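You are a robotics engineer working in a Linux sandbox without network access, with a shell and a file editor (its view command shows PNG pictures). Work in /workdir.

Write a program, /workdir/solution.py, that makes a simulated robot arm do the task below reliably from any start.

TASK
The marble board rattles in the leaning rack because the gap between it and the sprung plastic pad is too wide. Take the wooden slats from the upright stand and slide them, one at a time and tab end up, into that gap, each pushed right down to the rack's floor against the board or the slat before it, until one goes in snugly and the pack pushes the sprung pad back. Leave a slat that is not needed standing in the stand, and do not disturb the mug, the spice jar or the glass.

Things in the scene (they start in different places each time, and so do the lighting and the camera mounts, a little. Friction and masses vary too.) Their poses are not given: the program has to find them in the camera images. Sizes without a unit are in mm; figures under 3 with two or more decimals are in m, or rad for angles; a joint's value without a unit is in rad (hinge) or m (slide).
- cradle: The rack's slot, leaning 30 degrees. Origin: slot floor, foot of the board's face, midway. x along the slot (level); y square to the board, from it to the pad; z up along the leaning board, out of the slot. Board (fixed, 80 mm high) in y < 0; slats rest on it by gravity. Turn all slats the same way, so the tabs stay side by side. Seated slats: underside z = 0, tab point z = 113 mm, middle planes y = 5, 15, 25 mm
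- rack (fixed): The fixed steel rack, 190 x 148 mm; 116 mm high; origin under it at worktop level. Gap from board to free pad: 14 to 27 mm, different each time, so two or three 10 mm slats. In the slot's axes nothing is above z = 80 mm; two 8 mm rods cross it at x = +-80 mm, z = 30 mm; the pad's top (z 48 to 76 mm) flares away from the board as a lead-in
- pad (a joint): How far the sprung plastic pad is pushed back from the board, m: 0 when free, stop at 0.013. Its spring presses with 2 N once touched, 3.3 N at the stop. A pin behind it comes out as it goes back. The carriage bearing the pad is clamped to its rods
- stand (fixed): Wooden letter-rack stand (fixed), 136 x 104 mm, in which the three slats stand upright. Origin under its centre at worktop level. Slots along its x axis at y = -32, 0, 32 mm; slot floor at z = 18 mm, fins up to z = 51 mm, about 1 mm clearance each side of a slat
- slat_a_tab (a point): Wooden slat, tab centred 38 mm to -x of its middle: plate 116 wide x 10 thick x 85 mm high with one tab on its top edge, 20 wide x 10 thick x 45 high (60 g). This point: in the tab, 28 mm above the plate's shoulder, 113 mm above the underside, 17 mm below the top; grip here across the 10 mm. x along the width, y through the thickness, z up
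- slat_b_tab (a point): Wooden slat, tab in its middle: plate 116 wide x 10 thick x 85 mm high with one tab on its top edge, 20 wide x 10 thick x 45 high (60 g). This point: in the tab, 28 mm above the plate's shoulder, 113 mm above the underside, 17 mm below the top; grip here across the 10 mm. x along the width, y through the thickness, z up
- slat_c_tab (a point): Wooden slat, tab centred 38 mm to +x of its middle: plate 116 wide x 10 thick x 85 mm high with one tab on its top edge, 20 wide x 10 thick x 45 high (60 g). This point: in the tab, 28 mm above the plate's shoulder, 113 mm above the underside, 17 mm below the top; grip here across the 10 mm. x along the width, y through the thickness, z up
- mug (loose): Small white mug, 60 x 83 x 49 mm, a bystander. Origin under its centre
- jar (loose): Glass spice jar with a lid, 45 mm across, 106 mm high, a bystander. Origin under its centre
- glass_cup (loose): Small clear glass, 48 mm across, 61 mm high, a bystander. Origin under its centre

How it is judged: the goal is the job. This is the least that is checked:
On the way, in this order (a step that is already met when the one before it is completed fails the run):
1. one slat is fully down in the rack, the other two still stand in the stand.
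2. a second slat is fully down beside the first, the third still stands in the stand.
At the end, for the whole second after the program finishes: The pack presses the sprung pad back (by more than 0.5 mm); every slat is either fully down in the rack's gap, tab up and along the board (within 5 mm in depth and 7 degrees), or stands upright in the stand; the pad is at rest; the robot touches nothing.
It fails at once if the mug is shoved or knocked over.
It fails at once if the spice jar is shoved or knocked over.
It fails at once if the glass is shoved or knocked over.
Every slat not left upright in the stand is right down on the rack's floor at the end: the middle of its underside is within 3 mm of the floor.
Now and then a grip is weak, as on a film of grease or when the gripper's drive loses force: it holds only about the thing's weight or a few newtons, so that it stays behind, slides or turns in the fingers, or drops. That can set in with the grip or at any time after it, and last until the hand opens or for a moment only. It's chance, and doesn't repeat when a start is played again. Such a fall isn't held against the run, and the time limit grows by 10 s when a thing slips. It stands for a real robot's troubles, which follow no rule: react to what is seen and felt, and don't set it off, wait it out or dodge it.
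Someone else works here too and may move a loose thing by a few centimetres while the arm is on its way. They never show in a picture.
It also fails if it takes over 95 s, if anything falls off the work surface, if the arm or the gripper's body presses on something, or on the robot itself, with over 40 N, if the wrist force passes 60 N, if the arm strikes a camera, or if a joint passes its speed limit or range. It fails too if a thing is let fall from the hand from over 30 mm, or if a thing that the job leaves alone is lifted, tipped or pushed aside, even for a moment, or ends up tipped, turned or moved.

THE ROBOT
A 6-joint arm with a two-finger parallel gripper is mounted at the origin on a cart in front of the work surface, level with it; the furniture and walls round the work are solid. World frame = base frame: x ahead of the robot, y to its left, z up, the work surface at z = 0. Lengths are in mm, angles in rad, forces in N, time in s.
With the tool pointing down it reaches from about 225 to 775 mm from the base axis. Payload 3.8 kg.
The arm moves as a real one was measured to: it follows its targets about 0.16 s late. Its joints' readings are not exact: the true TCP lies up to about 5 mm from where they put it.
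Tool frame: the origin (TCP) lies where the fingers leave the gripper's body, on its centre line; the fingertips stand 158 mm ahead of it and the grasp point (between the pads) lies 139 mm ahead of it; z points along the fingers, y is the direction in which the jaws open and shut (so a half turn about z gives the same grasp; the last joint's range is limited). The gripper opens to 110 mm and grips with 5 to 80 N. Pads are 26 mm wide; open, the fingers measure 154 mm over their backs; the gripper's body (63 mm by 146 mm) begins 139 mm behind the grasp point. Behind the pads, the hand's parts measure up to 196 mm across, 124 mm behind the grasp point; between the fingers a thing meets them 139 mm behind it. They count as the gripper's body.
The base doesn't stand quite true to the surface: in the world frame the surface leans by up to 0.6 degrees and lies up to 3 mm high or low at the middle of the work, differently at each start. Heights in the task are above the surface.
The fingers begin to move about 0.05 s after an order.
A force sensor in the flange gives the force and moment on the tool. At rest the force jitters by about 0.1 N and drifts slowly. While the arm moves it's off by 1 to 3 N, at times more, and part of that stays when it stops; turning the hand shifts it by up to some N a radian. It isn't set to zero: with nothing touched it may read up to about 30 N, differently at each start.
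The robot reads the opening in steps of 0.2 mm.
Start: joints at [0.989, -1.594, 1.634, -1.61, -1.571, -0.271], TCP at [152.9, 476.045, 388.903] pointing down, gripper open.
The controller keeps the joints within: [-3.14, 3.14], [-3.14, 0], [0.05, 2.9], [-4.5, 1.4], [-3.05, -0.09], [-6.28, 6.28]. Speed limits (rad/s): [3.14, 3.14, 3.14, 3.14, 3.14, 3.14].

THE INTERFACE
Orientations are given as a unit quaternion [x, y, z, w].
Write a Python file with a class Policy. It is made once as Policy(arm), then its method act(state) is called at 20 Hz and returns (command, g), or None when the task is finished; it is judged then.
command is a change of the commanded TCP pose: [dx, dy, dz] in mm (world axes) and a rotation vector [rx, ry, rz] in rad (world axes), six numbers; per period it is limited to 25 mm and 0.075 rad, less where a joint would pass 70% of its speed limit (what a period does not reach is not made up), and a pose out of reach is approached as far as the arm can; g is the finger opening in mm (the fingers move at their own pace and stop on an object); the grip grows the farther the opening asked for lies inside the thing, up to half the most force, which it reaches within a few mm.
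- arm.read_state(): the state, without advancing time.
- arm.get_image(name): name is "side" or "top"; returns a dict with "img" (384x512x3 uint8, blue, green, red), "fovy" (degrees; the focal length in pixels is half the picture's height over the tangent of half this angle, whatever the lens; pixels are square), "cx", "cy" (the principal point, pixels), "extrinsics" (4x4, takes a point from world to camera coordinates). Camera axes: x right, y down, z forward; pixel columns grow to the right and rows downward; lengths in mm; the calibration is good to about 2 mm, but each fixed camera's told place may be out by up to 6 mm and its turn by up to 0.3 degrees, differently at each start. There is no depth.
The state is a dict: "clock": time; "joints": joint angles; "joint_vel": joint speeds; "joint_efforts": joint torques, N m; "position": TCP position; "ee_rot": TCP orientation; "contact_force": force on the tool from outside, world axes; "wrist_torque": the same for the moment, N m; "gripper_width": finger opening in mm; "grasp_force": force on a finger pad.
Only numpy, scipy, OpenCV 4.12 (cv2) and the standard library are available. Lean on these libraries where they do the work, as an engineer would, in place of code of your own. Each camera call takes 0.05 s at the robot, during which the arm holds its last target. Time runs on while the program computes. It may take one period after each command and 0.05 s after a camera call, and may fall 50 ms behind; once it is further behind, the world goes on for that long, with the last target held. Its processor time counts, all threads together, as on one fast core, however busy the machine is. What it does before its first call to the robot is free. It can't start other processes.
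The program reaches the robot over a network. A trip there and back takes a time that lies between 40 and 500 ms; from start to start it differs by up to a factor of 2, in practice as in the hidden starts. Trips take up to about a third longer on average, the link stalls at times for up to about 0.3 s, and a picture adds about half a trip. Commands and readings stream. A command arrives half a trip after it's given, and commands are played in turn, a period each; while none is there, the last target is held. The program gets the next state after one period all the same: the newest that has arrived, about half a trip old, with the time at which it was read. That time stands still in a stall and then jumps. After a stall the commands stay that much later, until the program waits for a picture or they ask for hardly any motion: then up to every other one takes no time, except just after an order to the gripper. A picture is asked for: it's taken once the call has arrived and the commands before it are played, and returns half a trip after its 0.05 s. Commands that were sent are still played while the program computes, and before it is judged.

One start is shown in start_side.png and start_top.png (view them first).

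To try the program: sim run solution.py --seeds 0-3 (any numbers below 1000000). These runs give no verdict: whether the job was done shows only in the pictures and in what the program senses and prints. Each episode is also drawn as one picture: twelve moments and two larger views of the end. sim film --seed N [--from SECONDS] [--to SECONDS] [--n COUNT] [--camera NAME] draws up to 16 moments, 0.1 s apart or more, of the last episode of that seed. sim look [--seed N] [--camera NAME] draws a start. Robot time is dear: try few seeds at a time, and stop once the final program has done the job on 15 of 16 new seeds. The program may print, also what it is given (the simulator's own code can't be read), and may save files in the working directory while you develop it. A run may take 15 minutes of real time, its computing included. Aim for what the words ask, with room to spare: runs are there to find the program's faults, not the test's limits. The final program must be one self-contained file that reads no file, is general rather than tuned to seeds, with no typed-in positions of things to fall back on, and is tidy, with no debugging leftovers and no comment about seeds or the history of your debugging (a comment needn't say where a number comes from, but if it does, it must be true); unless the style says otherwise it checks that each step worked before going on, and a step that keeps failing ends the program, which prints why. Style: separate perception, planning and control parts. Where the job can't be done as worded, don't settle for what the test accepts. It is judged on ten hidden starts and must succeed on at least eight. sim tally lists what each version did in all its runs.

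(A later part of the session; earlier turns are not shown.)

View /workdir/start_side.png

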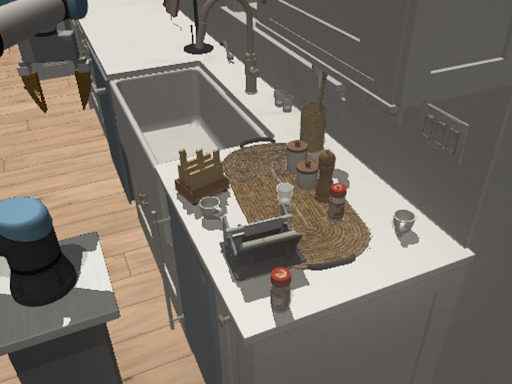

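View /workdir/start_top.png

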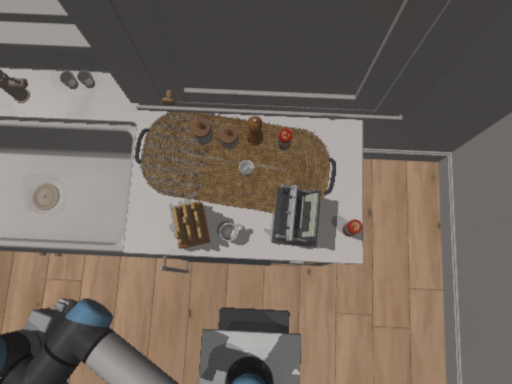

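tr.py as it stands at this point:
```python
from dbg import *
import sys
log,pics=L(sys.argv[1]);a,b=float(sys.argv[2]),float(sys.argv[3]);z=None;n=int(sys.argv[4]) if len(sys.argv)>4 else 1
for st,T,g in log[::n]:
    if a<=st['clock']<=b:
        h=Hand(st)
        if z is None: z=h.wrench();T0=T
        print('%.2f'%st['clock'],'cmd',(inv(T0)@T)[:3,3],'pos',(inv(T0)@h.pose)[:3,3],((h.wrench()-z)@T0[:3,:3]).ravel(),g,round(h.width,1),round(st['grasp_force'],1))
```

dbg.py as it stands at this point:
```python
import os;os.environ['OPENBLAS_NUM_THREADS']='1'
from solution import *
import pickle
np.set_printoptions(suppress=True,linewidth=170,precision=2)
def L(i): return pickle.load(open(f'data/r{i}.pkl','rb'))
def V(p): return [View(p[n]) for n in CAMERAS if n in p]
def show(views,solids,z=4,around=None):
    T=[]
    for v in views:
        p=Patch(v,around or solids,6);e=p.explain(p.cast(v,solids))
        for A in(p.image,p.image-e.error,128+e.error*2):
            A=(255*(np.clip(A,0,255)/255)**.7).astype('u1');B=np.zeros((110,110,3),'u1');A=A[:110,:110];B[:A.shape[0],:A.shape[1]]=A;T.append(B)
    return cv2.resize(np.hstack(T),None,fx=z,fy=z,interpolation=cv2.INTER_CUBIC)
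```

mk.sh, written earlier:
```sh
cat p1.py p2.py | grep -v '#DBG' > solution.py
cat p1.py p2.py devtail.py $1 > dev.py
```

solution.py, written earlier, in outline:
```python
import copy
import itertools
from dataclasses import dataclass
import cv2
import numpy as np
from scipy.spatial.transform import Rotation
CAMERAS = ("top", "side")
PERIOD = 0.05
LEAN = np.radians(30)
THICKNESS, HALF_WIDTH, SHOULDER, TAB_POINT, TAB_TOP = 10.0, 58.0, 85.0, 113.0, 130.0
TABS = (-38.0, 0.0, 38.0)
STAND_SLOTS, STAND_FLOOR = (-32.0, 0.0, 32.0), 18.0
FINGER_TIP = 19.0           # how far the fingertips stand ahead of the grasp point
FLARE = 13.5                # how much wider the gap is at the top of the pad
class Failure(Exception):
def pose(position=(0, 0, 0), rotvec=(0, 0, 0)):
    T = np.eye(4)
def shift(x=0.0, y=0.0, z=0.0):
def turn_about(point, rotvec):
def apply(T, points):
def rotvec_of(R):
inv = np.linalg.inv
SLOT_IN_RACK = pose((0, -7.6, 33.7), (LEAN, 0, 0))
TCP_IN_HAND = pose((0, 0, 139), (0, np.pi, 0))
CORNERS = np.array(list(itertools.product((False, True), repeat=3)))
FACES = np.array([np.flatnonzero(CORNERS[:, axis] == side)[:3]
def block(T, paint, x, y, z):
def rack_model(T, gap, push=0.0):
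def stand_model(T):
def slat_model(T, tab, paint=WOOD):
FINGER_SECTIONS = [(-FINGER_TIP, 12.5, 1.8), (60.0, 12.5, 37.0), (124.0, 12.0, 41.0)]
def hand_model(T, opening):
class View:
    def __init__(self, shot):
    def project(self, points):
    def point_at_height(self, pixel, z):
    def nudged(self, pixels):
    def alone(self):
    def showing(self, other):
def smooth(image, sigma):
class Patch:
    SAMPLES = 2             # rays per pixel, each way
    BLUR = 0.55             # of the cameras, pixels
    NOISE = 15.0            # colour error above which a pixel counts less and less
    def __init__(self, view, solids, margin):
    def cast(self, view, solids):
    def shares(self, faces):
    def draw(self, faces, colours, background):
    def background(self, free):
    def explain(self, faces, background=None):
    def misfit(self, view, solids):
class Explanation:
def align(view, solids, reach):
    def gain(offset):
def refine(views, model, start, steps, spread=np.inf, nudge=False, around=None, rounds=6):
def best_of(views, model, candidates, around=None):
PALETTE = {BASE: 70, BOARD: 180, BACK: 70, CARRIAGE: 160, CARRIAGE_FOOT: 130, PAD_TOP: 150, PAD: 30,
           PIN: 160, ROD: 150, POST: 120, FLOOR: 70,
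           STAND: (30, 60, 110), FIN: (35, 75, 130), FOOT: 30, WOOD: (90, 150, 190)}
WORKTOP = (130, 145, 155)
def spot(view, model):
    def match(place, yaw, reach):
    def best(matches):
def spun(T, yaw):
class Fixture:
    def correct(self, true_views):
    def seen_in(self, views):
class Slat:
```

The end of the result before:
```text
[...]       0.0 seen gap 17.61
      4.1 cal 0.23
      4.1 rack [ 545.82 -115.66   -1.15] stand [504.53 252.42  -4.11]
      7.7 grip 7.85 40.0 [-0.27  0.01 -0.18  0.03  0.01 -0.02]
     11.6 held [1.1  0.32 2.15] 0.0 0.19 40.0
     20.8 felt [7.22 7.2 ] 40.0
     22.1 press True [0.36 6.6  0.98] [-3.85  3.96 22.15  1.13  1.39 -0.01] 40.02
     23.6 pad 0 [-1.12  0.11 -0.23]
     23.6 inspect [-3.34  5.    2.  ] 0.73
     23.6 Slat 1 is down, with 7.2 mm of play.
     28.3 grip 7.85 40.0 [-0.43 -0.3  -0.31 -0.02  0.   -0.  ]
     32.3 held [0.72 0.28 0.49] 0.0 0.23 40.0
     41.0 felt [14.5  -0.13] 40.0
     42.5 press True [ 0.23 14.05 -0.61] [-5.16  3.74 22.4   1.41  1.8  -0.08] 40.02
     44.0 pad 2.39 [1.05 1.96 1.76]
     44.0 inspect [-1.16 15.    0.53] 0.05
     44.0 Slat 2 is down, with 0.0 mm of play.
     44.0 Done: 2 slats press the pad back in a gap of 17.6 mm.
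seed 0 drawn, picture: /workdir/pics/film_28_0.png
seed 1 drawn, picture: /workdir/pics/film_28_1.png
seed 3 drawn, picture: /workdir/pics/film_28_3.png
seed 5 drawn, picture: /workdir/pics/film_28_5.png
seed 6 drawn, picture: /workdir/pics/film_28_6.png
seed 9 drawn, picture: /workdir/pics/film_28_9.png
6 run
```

```bash
cd /workdir; python3 tr.py 349425 49.3 53.8 3; cat > rp.py <<'E'
from dbg import *
import solution as S,sys
R=[];_r=S.refine;last={}
def rf(views,model,*a,**k):
    o=_r(views,model,*a,**k);last.update(x=o[0].copy(),v=o[1],m=model,ar=k.get('around'));return o
S.refine=rf
def setup(i):
    log,pics=L(i);v0=V(pics[0]);rack,gap=find_rack(v0);stand,sl=find_stand(v0);p=pics[1]
    c,_=calibrate([a.showing(b) for a,b in zip(v0,V(p))],p['hand'],p['w']);rack.correct(c);stand.correct(c);return pics,rack,gap,stand,sl
if __name__=='__main__':
  for i in (27786,63940,49279,63097,349425,413396):
    pics,rack,gap,stand,sl=setup(i);packed=[];slot=rack.pose@SLOT_IN_RACK
    for p in pics[2:]:
        if 'top' in p and p['w']<15:
            s=choose(sl,packed,gap);sl.remove(s)
            see_grip(rack.seen_in(V(p)),[q for a in packed for q in a.solids(slot)],p['hand'],p['w'],s.tab);x=last['x'];print(i,s.tab,x[:5],round(np.degrees(x[5]),1))
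            if abs(x[5])>.028 or len(R)<1: R.append(show(last['v'],last['m'](x),4,last['ar'])[:300])
            s.pose=shift(0,5+10*len(packed),1);packed.append(s)
  cv2.imwrite('z1.png',np.vstack(R))
E
python3 rp.py
```

View /workdir/z1.png

```text
49.31 cmd [0. 0. 0.] pos [-0.01  0.01  0.01] [0. 0. 0. 0. 0. 0.] 0.0 26.0 0.0
49.46 cmd [0. 0. 0.] pos [-0.01  0.01 -0.01] [-0.11  0.07 -0.16 -0.    0.   -0.  ] 0.0 7.9 41.2
49.61 cmd [0.   0.   4.17] pos [-0.    0.   -0.01] [-0.39  0.15  0.   -0.01  0.    0.  ] 0.0 7.9 40.0
49.75 cmd [ 0.    0.   17.18] pos [-0.12 -0.02  0.32] [-0.17  0.22 -1.22  0.01  0.    0.01] 0.0 7.9 40.0
49.91 cmd [ 0.  0. 20.] pos [-0.14 -0.03  7.51] [-0.07 -0.23 -1.68 -0.02  0.   -0.01] 0.0 7.9 40.0
50.06 cmd [ 0.  0. 20.] pos [ 0.1   0.04 16.9 ] [-0.1   0.82 -0.35  0.01  0.    0.02] 0.0 7.9 40.0
50.21 cmd [ 0.  0. 20.] pos [ 0.01  0.01 19.49] [-0.43  0.18 -1.11 -0.01  0.01  0.  ] 0.0 7.7 40.1
50.52 cmd [ 0.   0.  17.9] pos [-0.05  0.   19.93] [ 0.23  0.29 -1.31 -0.    0.01  0.01] 0.0 9.2 12.2
50.67 cmd [ 0.    0.   16.51] pos [-0.03  0.01 19.11] [-0.25  0.13 -1.03 -0.02 -0.01 -0.  ] 0.0 9.2 12.2
50.82 cmd [ 0.    0.   14.88] pos [-0.05 -0.   17.48] [-0.15  0.76 -0.49  0.01 -0.01  0.01] 0.0 9.2 12.2
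50.97 cmd [ 0.    0.   13.38] pos [-0.04  0.   15.98] [ 0.04  0.26 -0.52 -0.   -0.   -0.  ] 0.0 9.2 12.2
51.10 cmd [ 0.    0.   12.01] pos [-0.05  0.01 14.61] [-0.32  0.54 -0.55  0.01  0.01  0.01] 0.0 9.2 12.2
51.27 cmd [ 0.    0.   10.33] pos [-0.05 -0.   12.93] [-0.18 -0.19 -0.66 -0.01  0.01  0.01] 0.0 9.2 12.2
51.41 cmd [0.   0.   8.91] pos [-0.04  0.   11.51] [-0.44  0.46 -0.52  0.02  0.    0.02] 0.0 9.2 12.2
51.56 cmd [0.   0.   7.37] pos [-0.06  0.    9.97] [-0.65  0.26 -0.54  0.01  0.    0.01] 0.0 9.2 12.2
51.72 cmd [0.   0.   5.84] pos [-0.05 -0.01  8.44] [-0.26  0.19 -0.08  0.02  0.    0.01] 0.0 9.2 12.2
51.87 cmd [0.   0.   4.38] pos [-0.05 -0.01  6.98] [-0.69  0.56 -0.19  0.01  0.01  0.02] 0.0 9.2 12.2
52.02 cmd [0.   0.   2.89] pos [-0.05  0.    5.49] [-0.93  0.69 -0.09  0.01  0.    0.01] 0.0 9.2 12.2
52.08 cmd [0.   0.   2.25] pos [-0.05  0.01  4.85] [-0.47  1.05  0.27  0.02  0.01  0.03] 0.0 9.2 12.2
52.32 cmd [0.   0.   1.55] pos [-0.08 -0.    3.05] [ 0.2   0.1  -0.49  0.01 -0.01 -0.  ] 0.0 9.2 12.2
52.46 cmd [0. 0. 0.] pos [-0.05  0.    2.58] [ 0.29 -0.18 -0.3   0.   -0.02 -0.02] 0.0 9.2 12.2
52.60 cmd [0. 0. 0.] pos [-0.03  0.    1.83] [-0.09 -0.11 -0.02  0.01 -0.01 -0.01] 0.0 9.2 12.2
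52.77 cmd [0. 0. 0.] pos [-0.07 -0.01  0.33] [-0.24  0.27 -0.74  0.01  0.01  0.02] 26.0 9.2 12.2
52.91 cmd [0. 0. 0.] pos [-0.02  0.01  0.05] [-0.91  0.51  0.27  0.    0.01  0.02] 26.0 23.6 0.0
53.07 cmd [0. 0. 0.] pos [-0.01  0.01 -0.  ] [-0.37  0.24  0.12  0.01  0.01  0.03] 26.0 26.0 0.0
53.21 cmd [0. 0. 0.] pos [-0.02  0.01 -0.01] [-0.69  0.54  0.19  0.02  0.01  0.02] 26.0 26.0 0.0
53.37 cmd [0. 0. 0.] pos [-0.01  0.01 -0.01] [-0.45  0.61  0.3   0.01  0.01  0.02] 0.0 26.0 0.0
53.50 cmd [0. 0. 0.] pos [-0.01  0.   -0.01] [-0.72  0.73  0.18  0.02  0.01  0.02] 0.0 16.9 0.0
53.67 cmd [0.  0.  1.1] pos [-0.01  0.01 -0.01] [-0.46  0.53  0.11  0.02 -0.    0.02] 0.0 7.7 40.0
27786 -38.0 [-0.37 -0.3   0.1   0.03  1.67] 0.9
27786 0.0 [-0.17 -0.36 -0.34 -0.8   1.62] 0.8
63940 -38.0 [0.39 0.06 0.76 1.04 1.93] 1.6
63940 0.0 [ 0.27 -0.1  -0.23  1.36  1.71] 2.0
49279 38.0 [-0.14  0.98  1.93  0.48  1.32] -0.5
49279 -38.0 [ 0.08  0.65  2.87 -0.67  0.86] -0.2
49279 0.0 [ 0.29  0.9   0.87 -0.45  2.25] -0.8
63097 38.0 [ 0.12 -0.49 -1.39 -1.36  4.48] 0.1
63097 0.0 [ 0.84  0.31 -2.13  0.12  3.22] 1.1
349425 38.0 [ 0.3   0.5   0.7  -0.61  2.92] 0.6
349425 -38.0 [0.35 0.97 2.67 0.85 3.12] 2.1
349425 0.0 [ 0.63  0.69  0.27 -1.32  3.74] 0.8
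413396 -38.0 [-0.04  0.32  0.76  1.14  1.39] 1.6
413396 0.0 [-0.25  0.28 -0.55  0.85  1.06] 0.1
```

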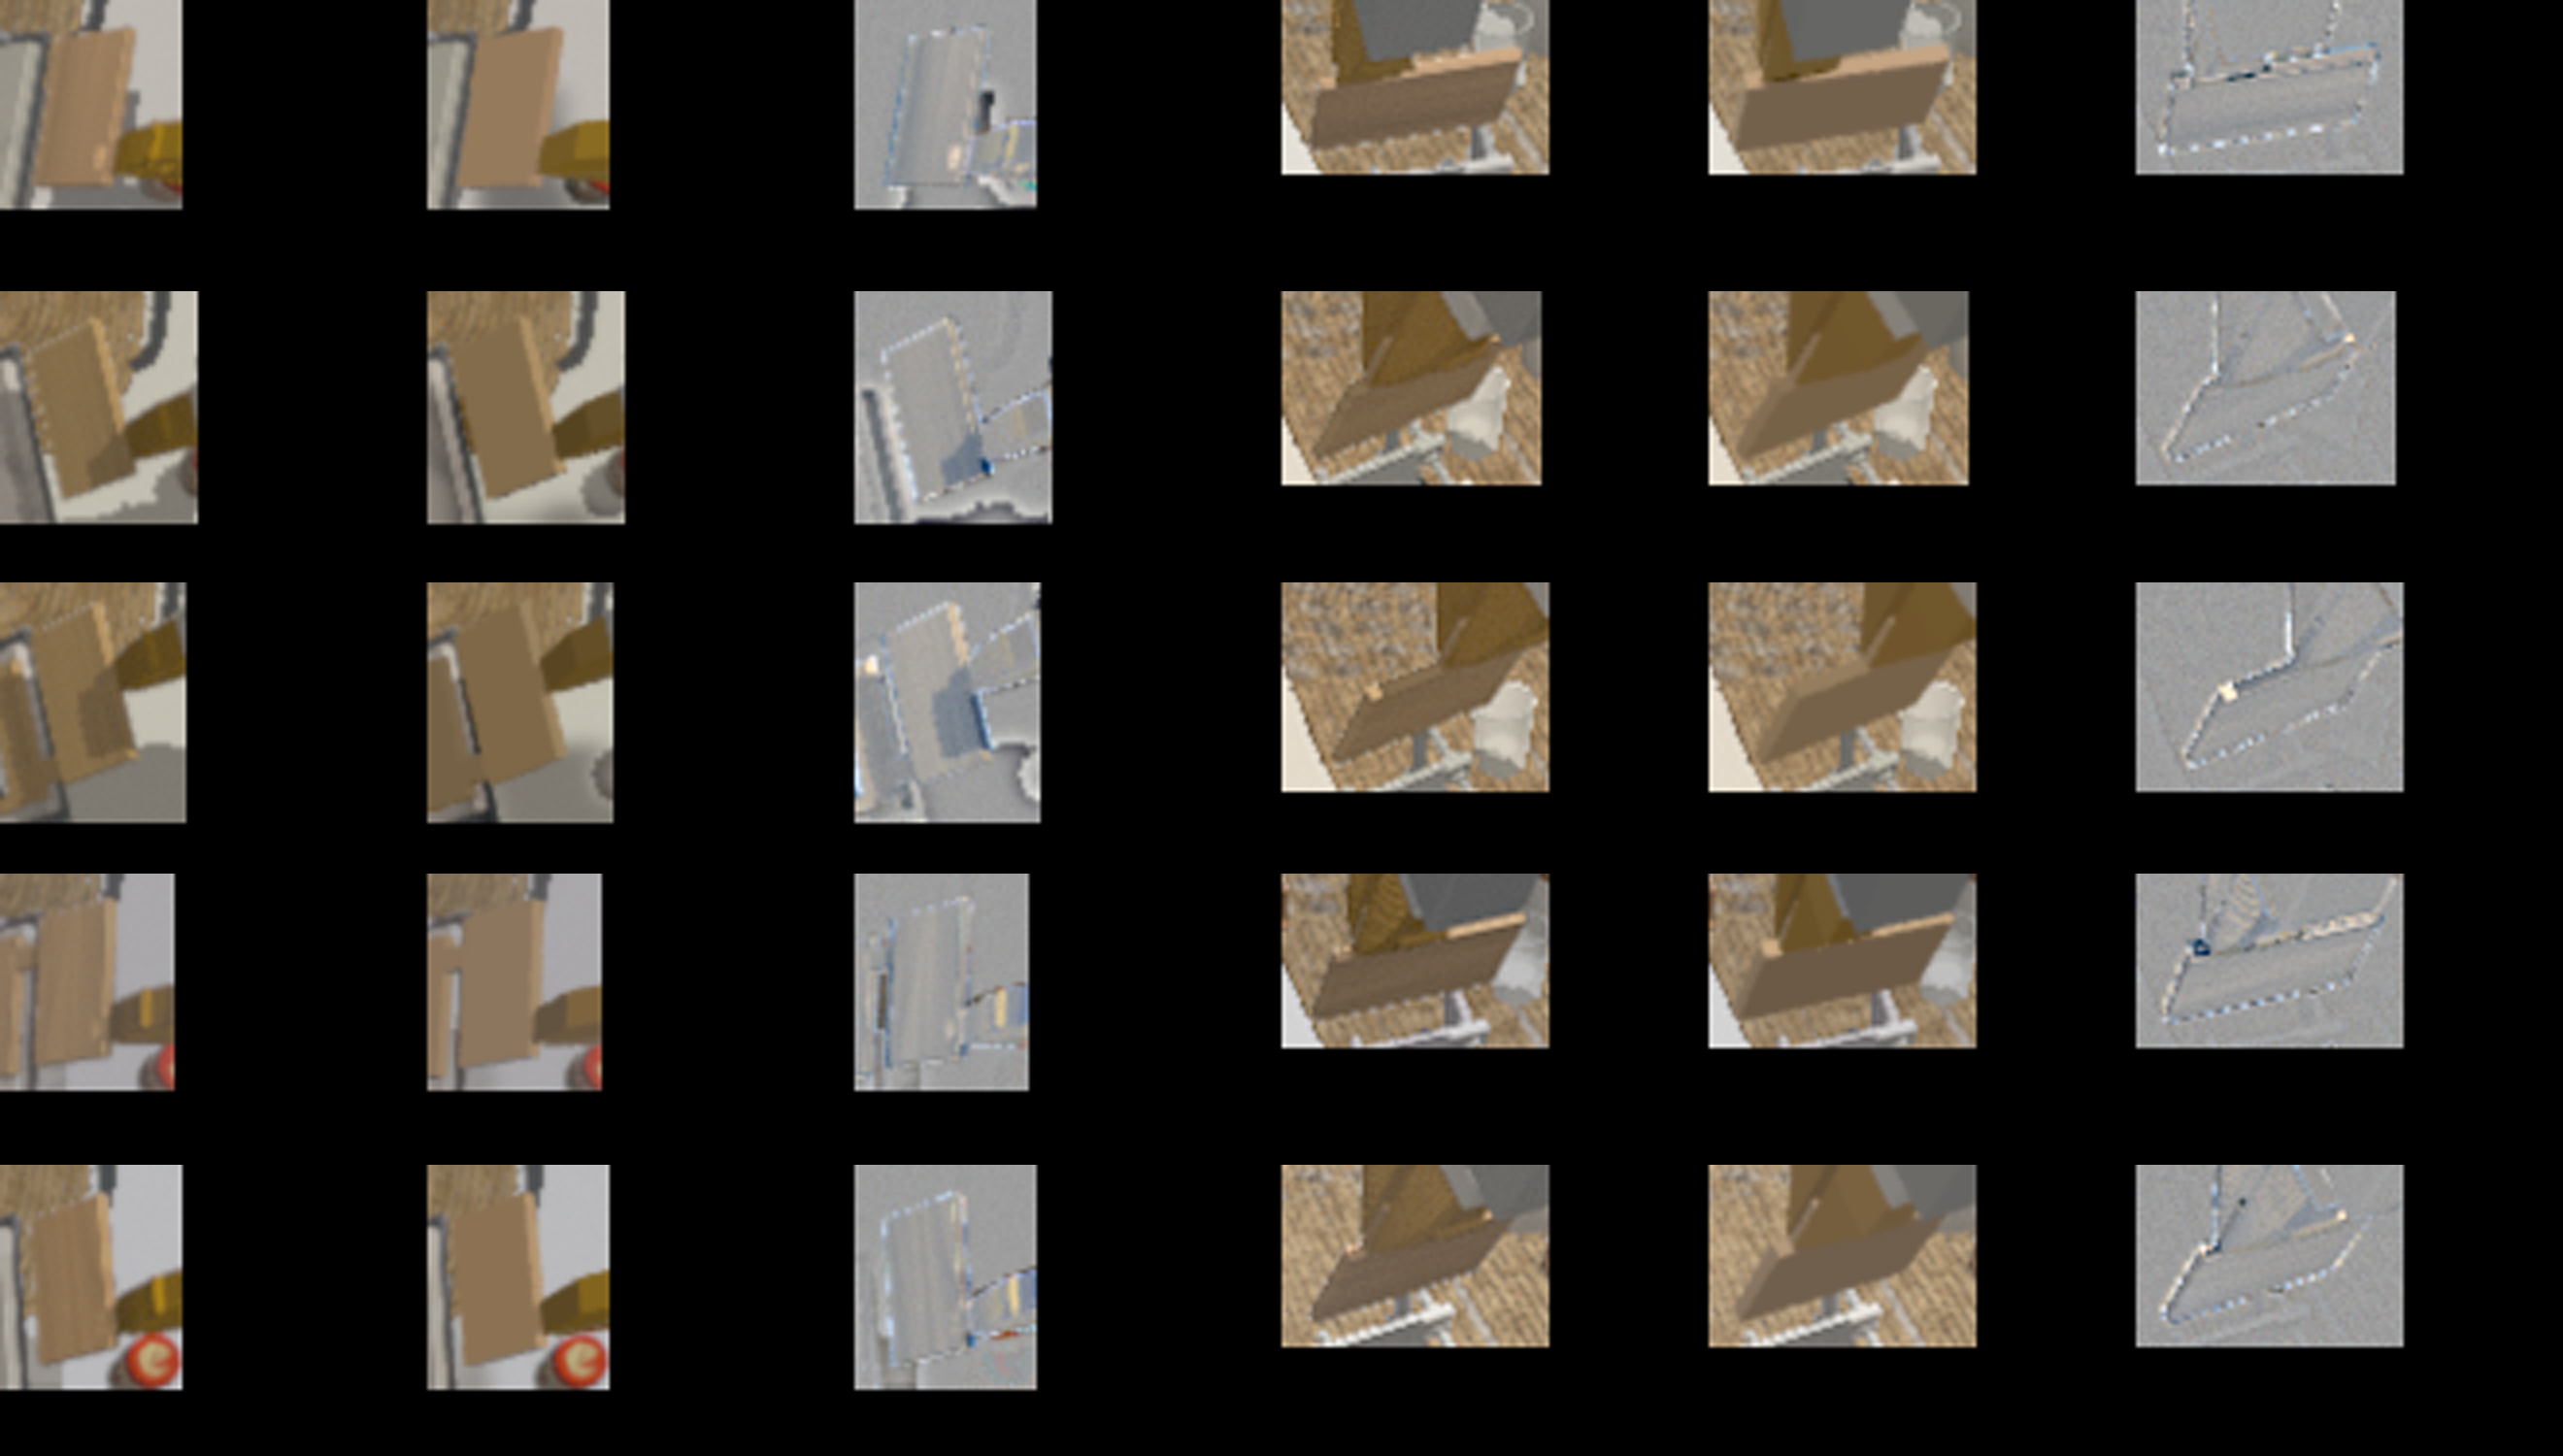

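```bash
cd /workdir; cat > inj.py <<'E'
TAU={27786:.35,63940:.8,49279:1.2,63097:1.6,349425:2.4,413396:3.4,55237:4.0,367714:1.0}
def inject(s,g):
    if s.hand.holding and not hasattr(s,'t0'): s.t0=s.hand.state['clock']
    if hasattr(s,'t0') and s.hand.holding and 0<s.hand.state['clock']-s.t0-TAU[s.id]<.6: return 10.3
    return g
E
sh mk.sh inj.py; sim run dev.py --seeds 0,1,2,3,5,6,9,15 | grep -v -e peaks -e cal -e rack -e seen -e drawn -e printed
cat > ends.py <<'E'
from dbg import *
import sys
R=[]
for i in sys.argv[1:]:
    p=L(i)[1][-1];R.append(np.vstack([cv2.resize(p['top']['img'][140:290,150:380],None,fx=2,fy=2,interpolation=2),cv2.resize(p['side']['img'][130:320,140:370],None,fx=2,fy=2,interpolation=2)]))
while len(R)%4:R.append(R[0]*0)
cv2.imwrite('z1.png',np.vstack([np.hstack(R[k:k+4]) for k in range(0,len(R),4)]))
E
python3 ends.py 27786 63940 367714 49279 63097 349425 413396 55237; mkdir -p drops; for i in 27786 63940 367714 49279 63097 349425 413396 55237; do cp data/r$i.pkl drops/; done
```

View /workdir/z1.png

```text
seed 0: ran (13.69 s, 1.06 s of it while the program computed)
      0.0 id 27786
      7.6 grip 7.85 40.0 [ 0.32  0.12 -0.01  0.03 -0.01  0.  ]
      9.5 Dropped()
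seed 1: ran (14.46 s, 1.0 s of it while the program computed)
      0.0 id 63940
      7.5 grip 7.85 40.0 [-0.19 -0.02 -0.28 -0.    0.   -0.  ]
      9.9 Dropped()
seed 2: ran (44.56 s, 1.27 s of it while the program computed)
      0.0 id 55237
      7.6 grip 7.85 40.0 [-0.28  0.   -0.29 -0.01  0.    0.  ]
     11.7 held [-0.05 -0.18  4.2 ] 0.0 0.24 40.0
     20.8 felt [7.41 8.23] 39.99
     21.9 press True [0.46 6.9  1.31] [-4.9   1.61 21.48  0.86  1.65 -0.03] 40.01
     23.3 pad 0 [-0.6  -0.06 -0.33]
     23.3 inspect [2.8  5.   1.85] -1.0
     23.3 Slat 1 is down, with 8.2 mm of play.
     27.8 grip 7.85 40.0 [ 0.09  0.21 -0.06  0.01  0.01  0.  ]
     31.8 held [-0.07 -0.34  3.64] 0.0 0.26 40.0
     40.1 felt [14.49 -0.11] 40.0
     41.3 press True [ 0.3  13.92  1.  ] [-6.4   1.15 20.9   0.69  2.11 -0.08] 40.01
     42.8 pad 1.0 [-2.35  0.39  0.05]
     42.8 inspect [ 0.46 15.    0.33] -0.32
     42.8 Slat 2 is down, with 0.0 mm of play.
     42.8 Done: 2 slats press the pad back in a gap of 19.0 mm.
seed 3: ran (15.95 s, 1.65 s of it while the program computed)
      0.0 id 49279
      8.1 grip 7.85 40.0 [ 0.14 -0.32 -0.17  0.03  0.01 -0.01]
     10.8 Dropped()
seed 5: ran (17.18 s, 1.23 s of it while the program computed)
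      0.0 id 63097
      8.1 grip 7.85 40.0 [ 0.08  0.24  0.07  0.   -0.01 -0.01]
     11.5 Dropped()
seed 6: ran (74.59 s, 1.86 s of it while the program computed)
      0.0 id 349425
      7.9 grip 7.85 40.0 [ 0.13  0.2   0.11  0.02 -0.   -0.01]
     11.8 held [0.08 0.06 0.32] -4.06 0.25 19.75
     18.7 The slat does not go down; drawing it out to look again.
     20.4 held [-0.38  0.49 -3.29] -8.63 0.24 40.0
     31.4 felt [ 6.79 15.15] 40.0
     33.0 press True [ 2.35  6.24 -1.56] [-1.88  1.84 17.44  0.45  1.22  0.09] 40.03
     34.4 pad 0 [ 0.2  -0.12 -0.05]
     34.4 inspect [0.16 5.   2.39] 0.72
     34.4 Slat 1 is down, with 15.1 mm of play.
     39.1 grip 7.7 40.0 [-0.21 -0.01  0.08 -0.01  0.01 -0.01]
     43.1 held [1.08 0.89 5.63] 2.04 0.2 40.0
     51.8 felt [15.71  4.66] 40.0
     52.9 press True [ 0.73 15.17  2.33] [ 1.56  1.78 19.82  0.59 -0.49 -0.05] 40.0
     54.3 pad 0 [0.26 0.16 0.25]
     54.3 inspect [ 1.21 15.    0.16] 0.15
     54.3 Slat 2 is down, with 4.7 mm of play.
     58.5 grip 7.7 40.0 [-0.27  0.65 -0.13  0.01  0.01  0.  ]
     62.2 held [-0.57  0.65  3.9 ] 0.0 0.23 40.0
     70.2 felt [24.36 -0.06] 40.01
     71.4 press True [ 0.27 23.83  0.59] [-4.36  0.68 17.39  0.48  1.43 -0.06] 40.01
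     72.9 pad 5.16 [5.24 7.33 7.28]
     72.9 inspect [ 0.79 25.    0.87] -0.3
     72.9 Slat 3 is down, with 0.0 mm of play.
     72.9 Done: 3 slats press the pad back in a gap of 24.8 mm.
seed 9: ran (45.82 s, 1.52 s of it while the program computed)
      0.0 id 413396
      7.8 grip 7.85 40.0 [-0.03 -0.   -0.11  0.01  0.02 -0.01]
     11.7 held [1.18 0.38 2.32] 1.93 0.2 40.0
     21.1 felt [7.24 7.44] 40.0
     22.2 press True [0.56 6.81 1.56] [ 2.03  3.56 18.09  0.96 -0.53 -0.02] 40.02
     23.7 pad 0 [-1.14  0.14 -0.23]
     23.7 inspect [-2.46  5.    2.08] 0.56
     23.7 Slat 1 is down, with 7.4 mm of play.
     28.5 grip 7.85 40.0 [-0.31 -0.09  0.25 -0.02  0.01 -0.  ]
     32.5 held [0.43 0.25 0.51] 0.0 0.23 40.0
     41.0 felt [14.51 -0.15] 40.0
     42.5 press True [ 0.22 14.05 -0.55] [-5.1   3.96 21.86  1.34  1.76 -0.09] 40.02
     44.0 pad 2.39 [0.96 1.87 1.74]
     44.0 inspect [-1.38 15.    0.76] 0.31
     44.0 Slat 2 is down, with 0.0 mm of play.
     44.0 Done: 2 slats press the pad back in a gap of 17.6 mm.
seed 15: ran (15.69 s, 0.88 s of it while the program computed)
      0.0 id 367714
      7.8 grip 7.85 40.0 [-0.15  0.07  0.42  0.05 -0.    0.01]
     10.5 Dropped()
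8 run
```

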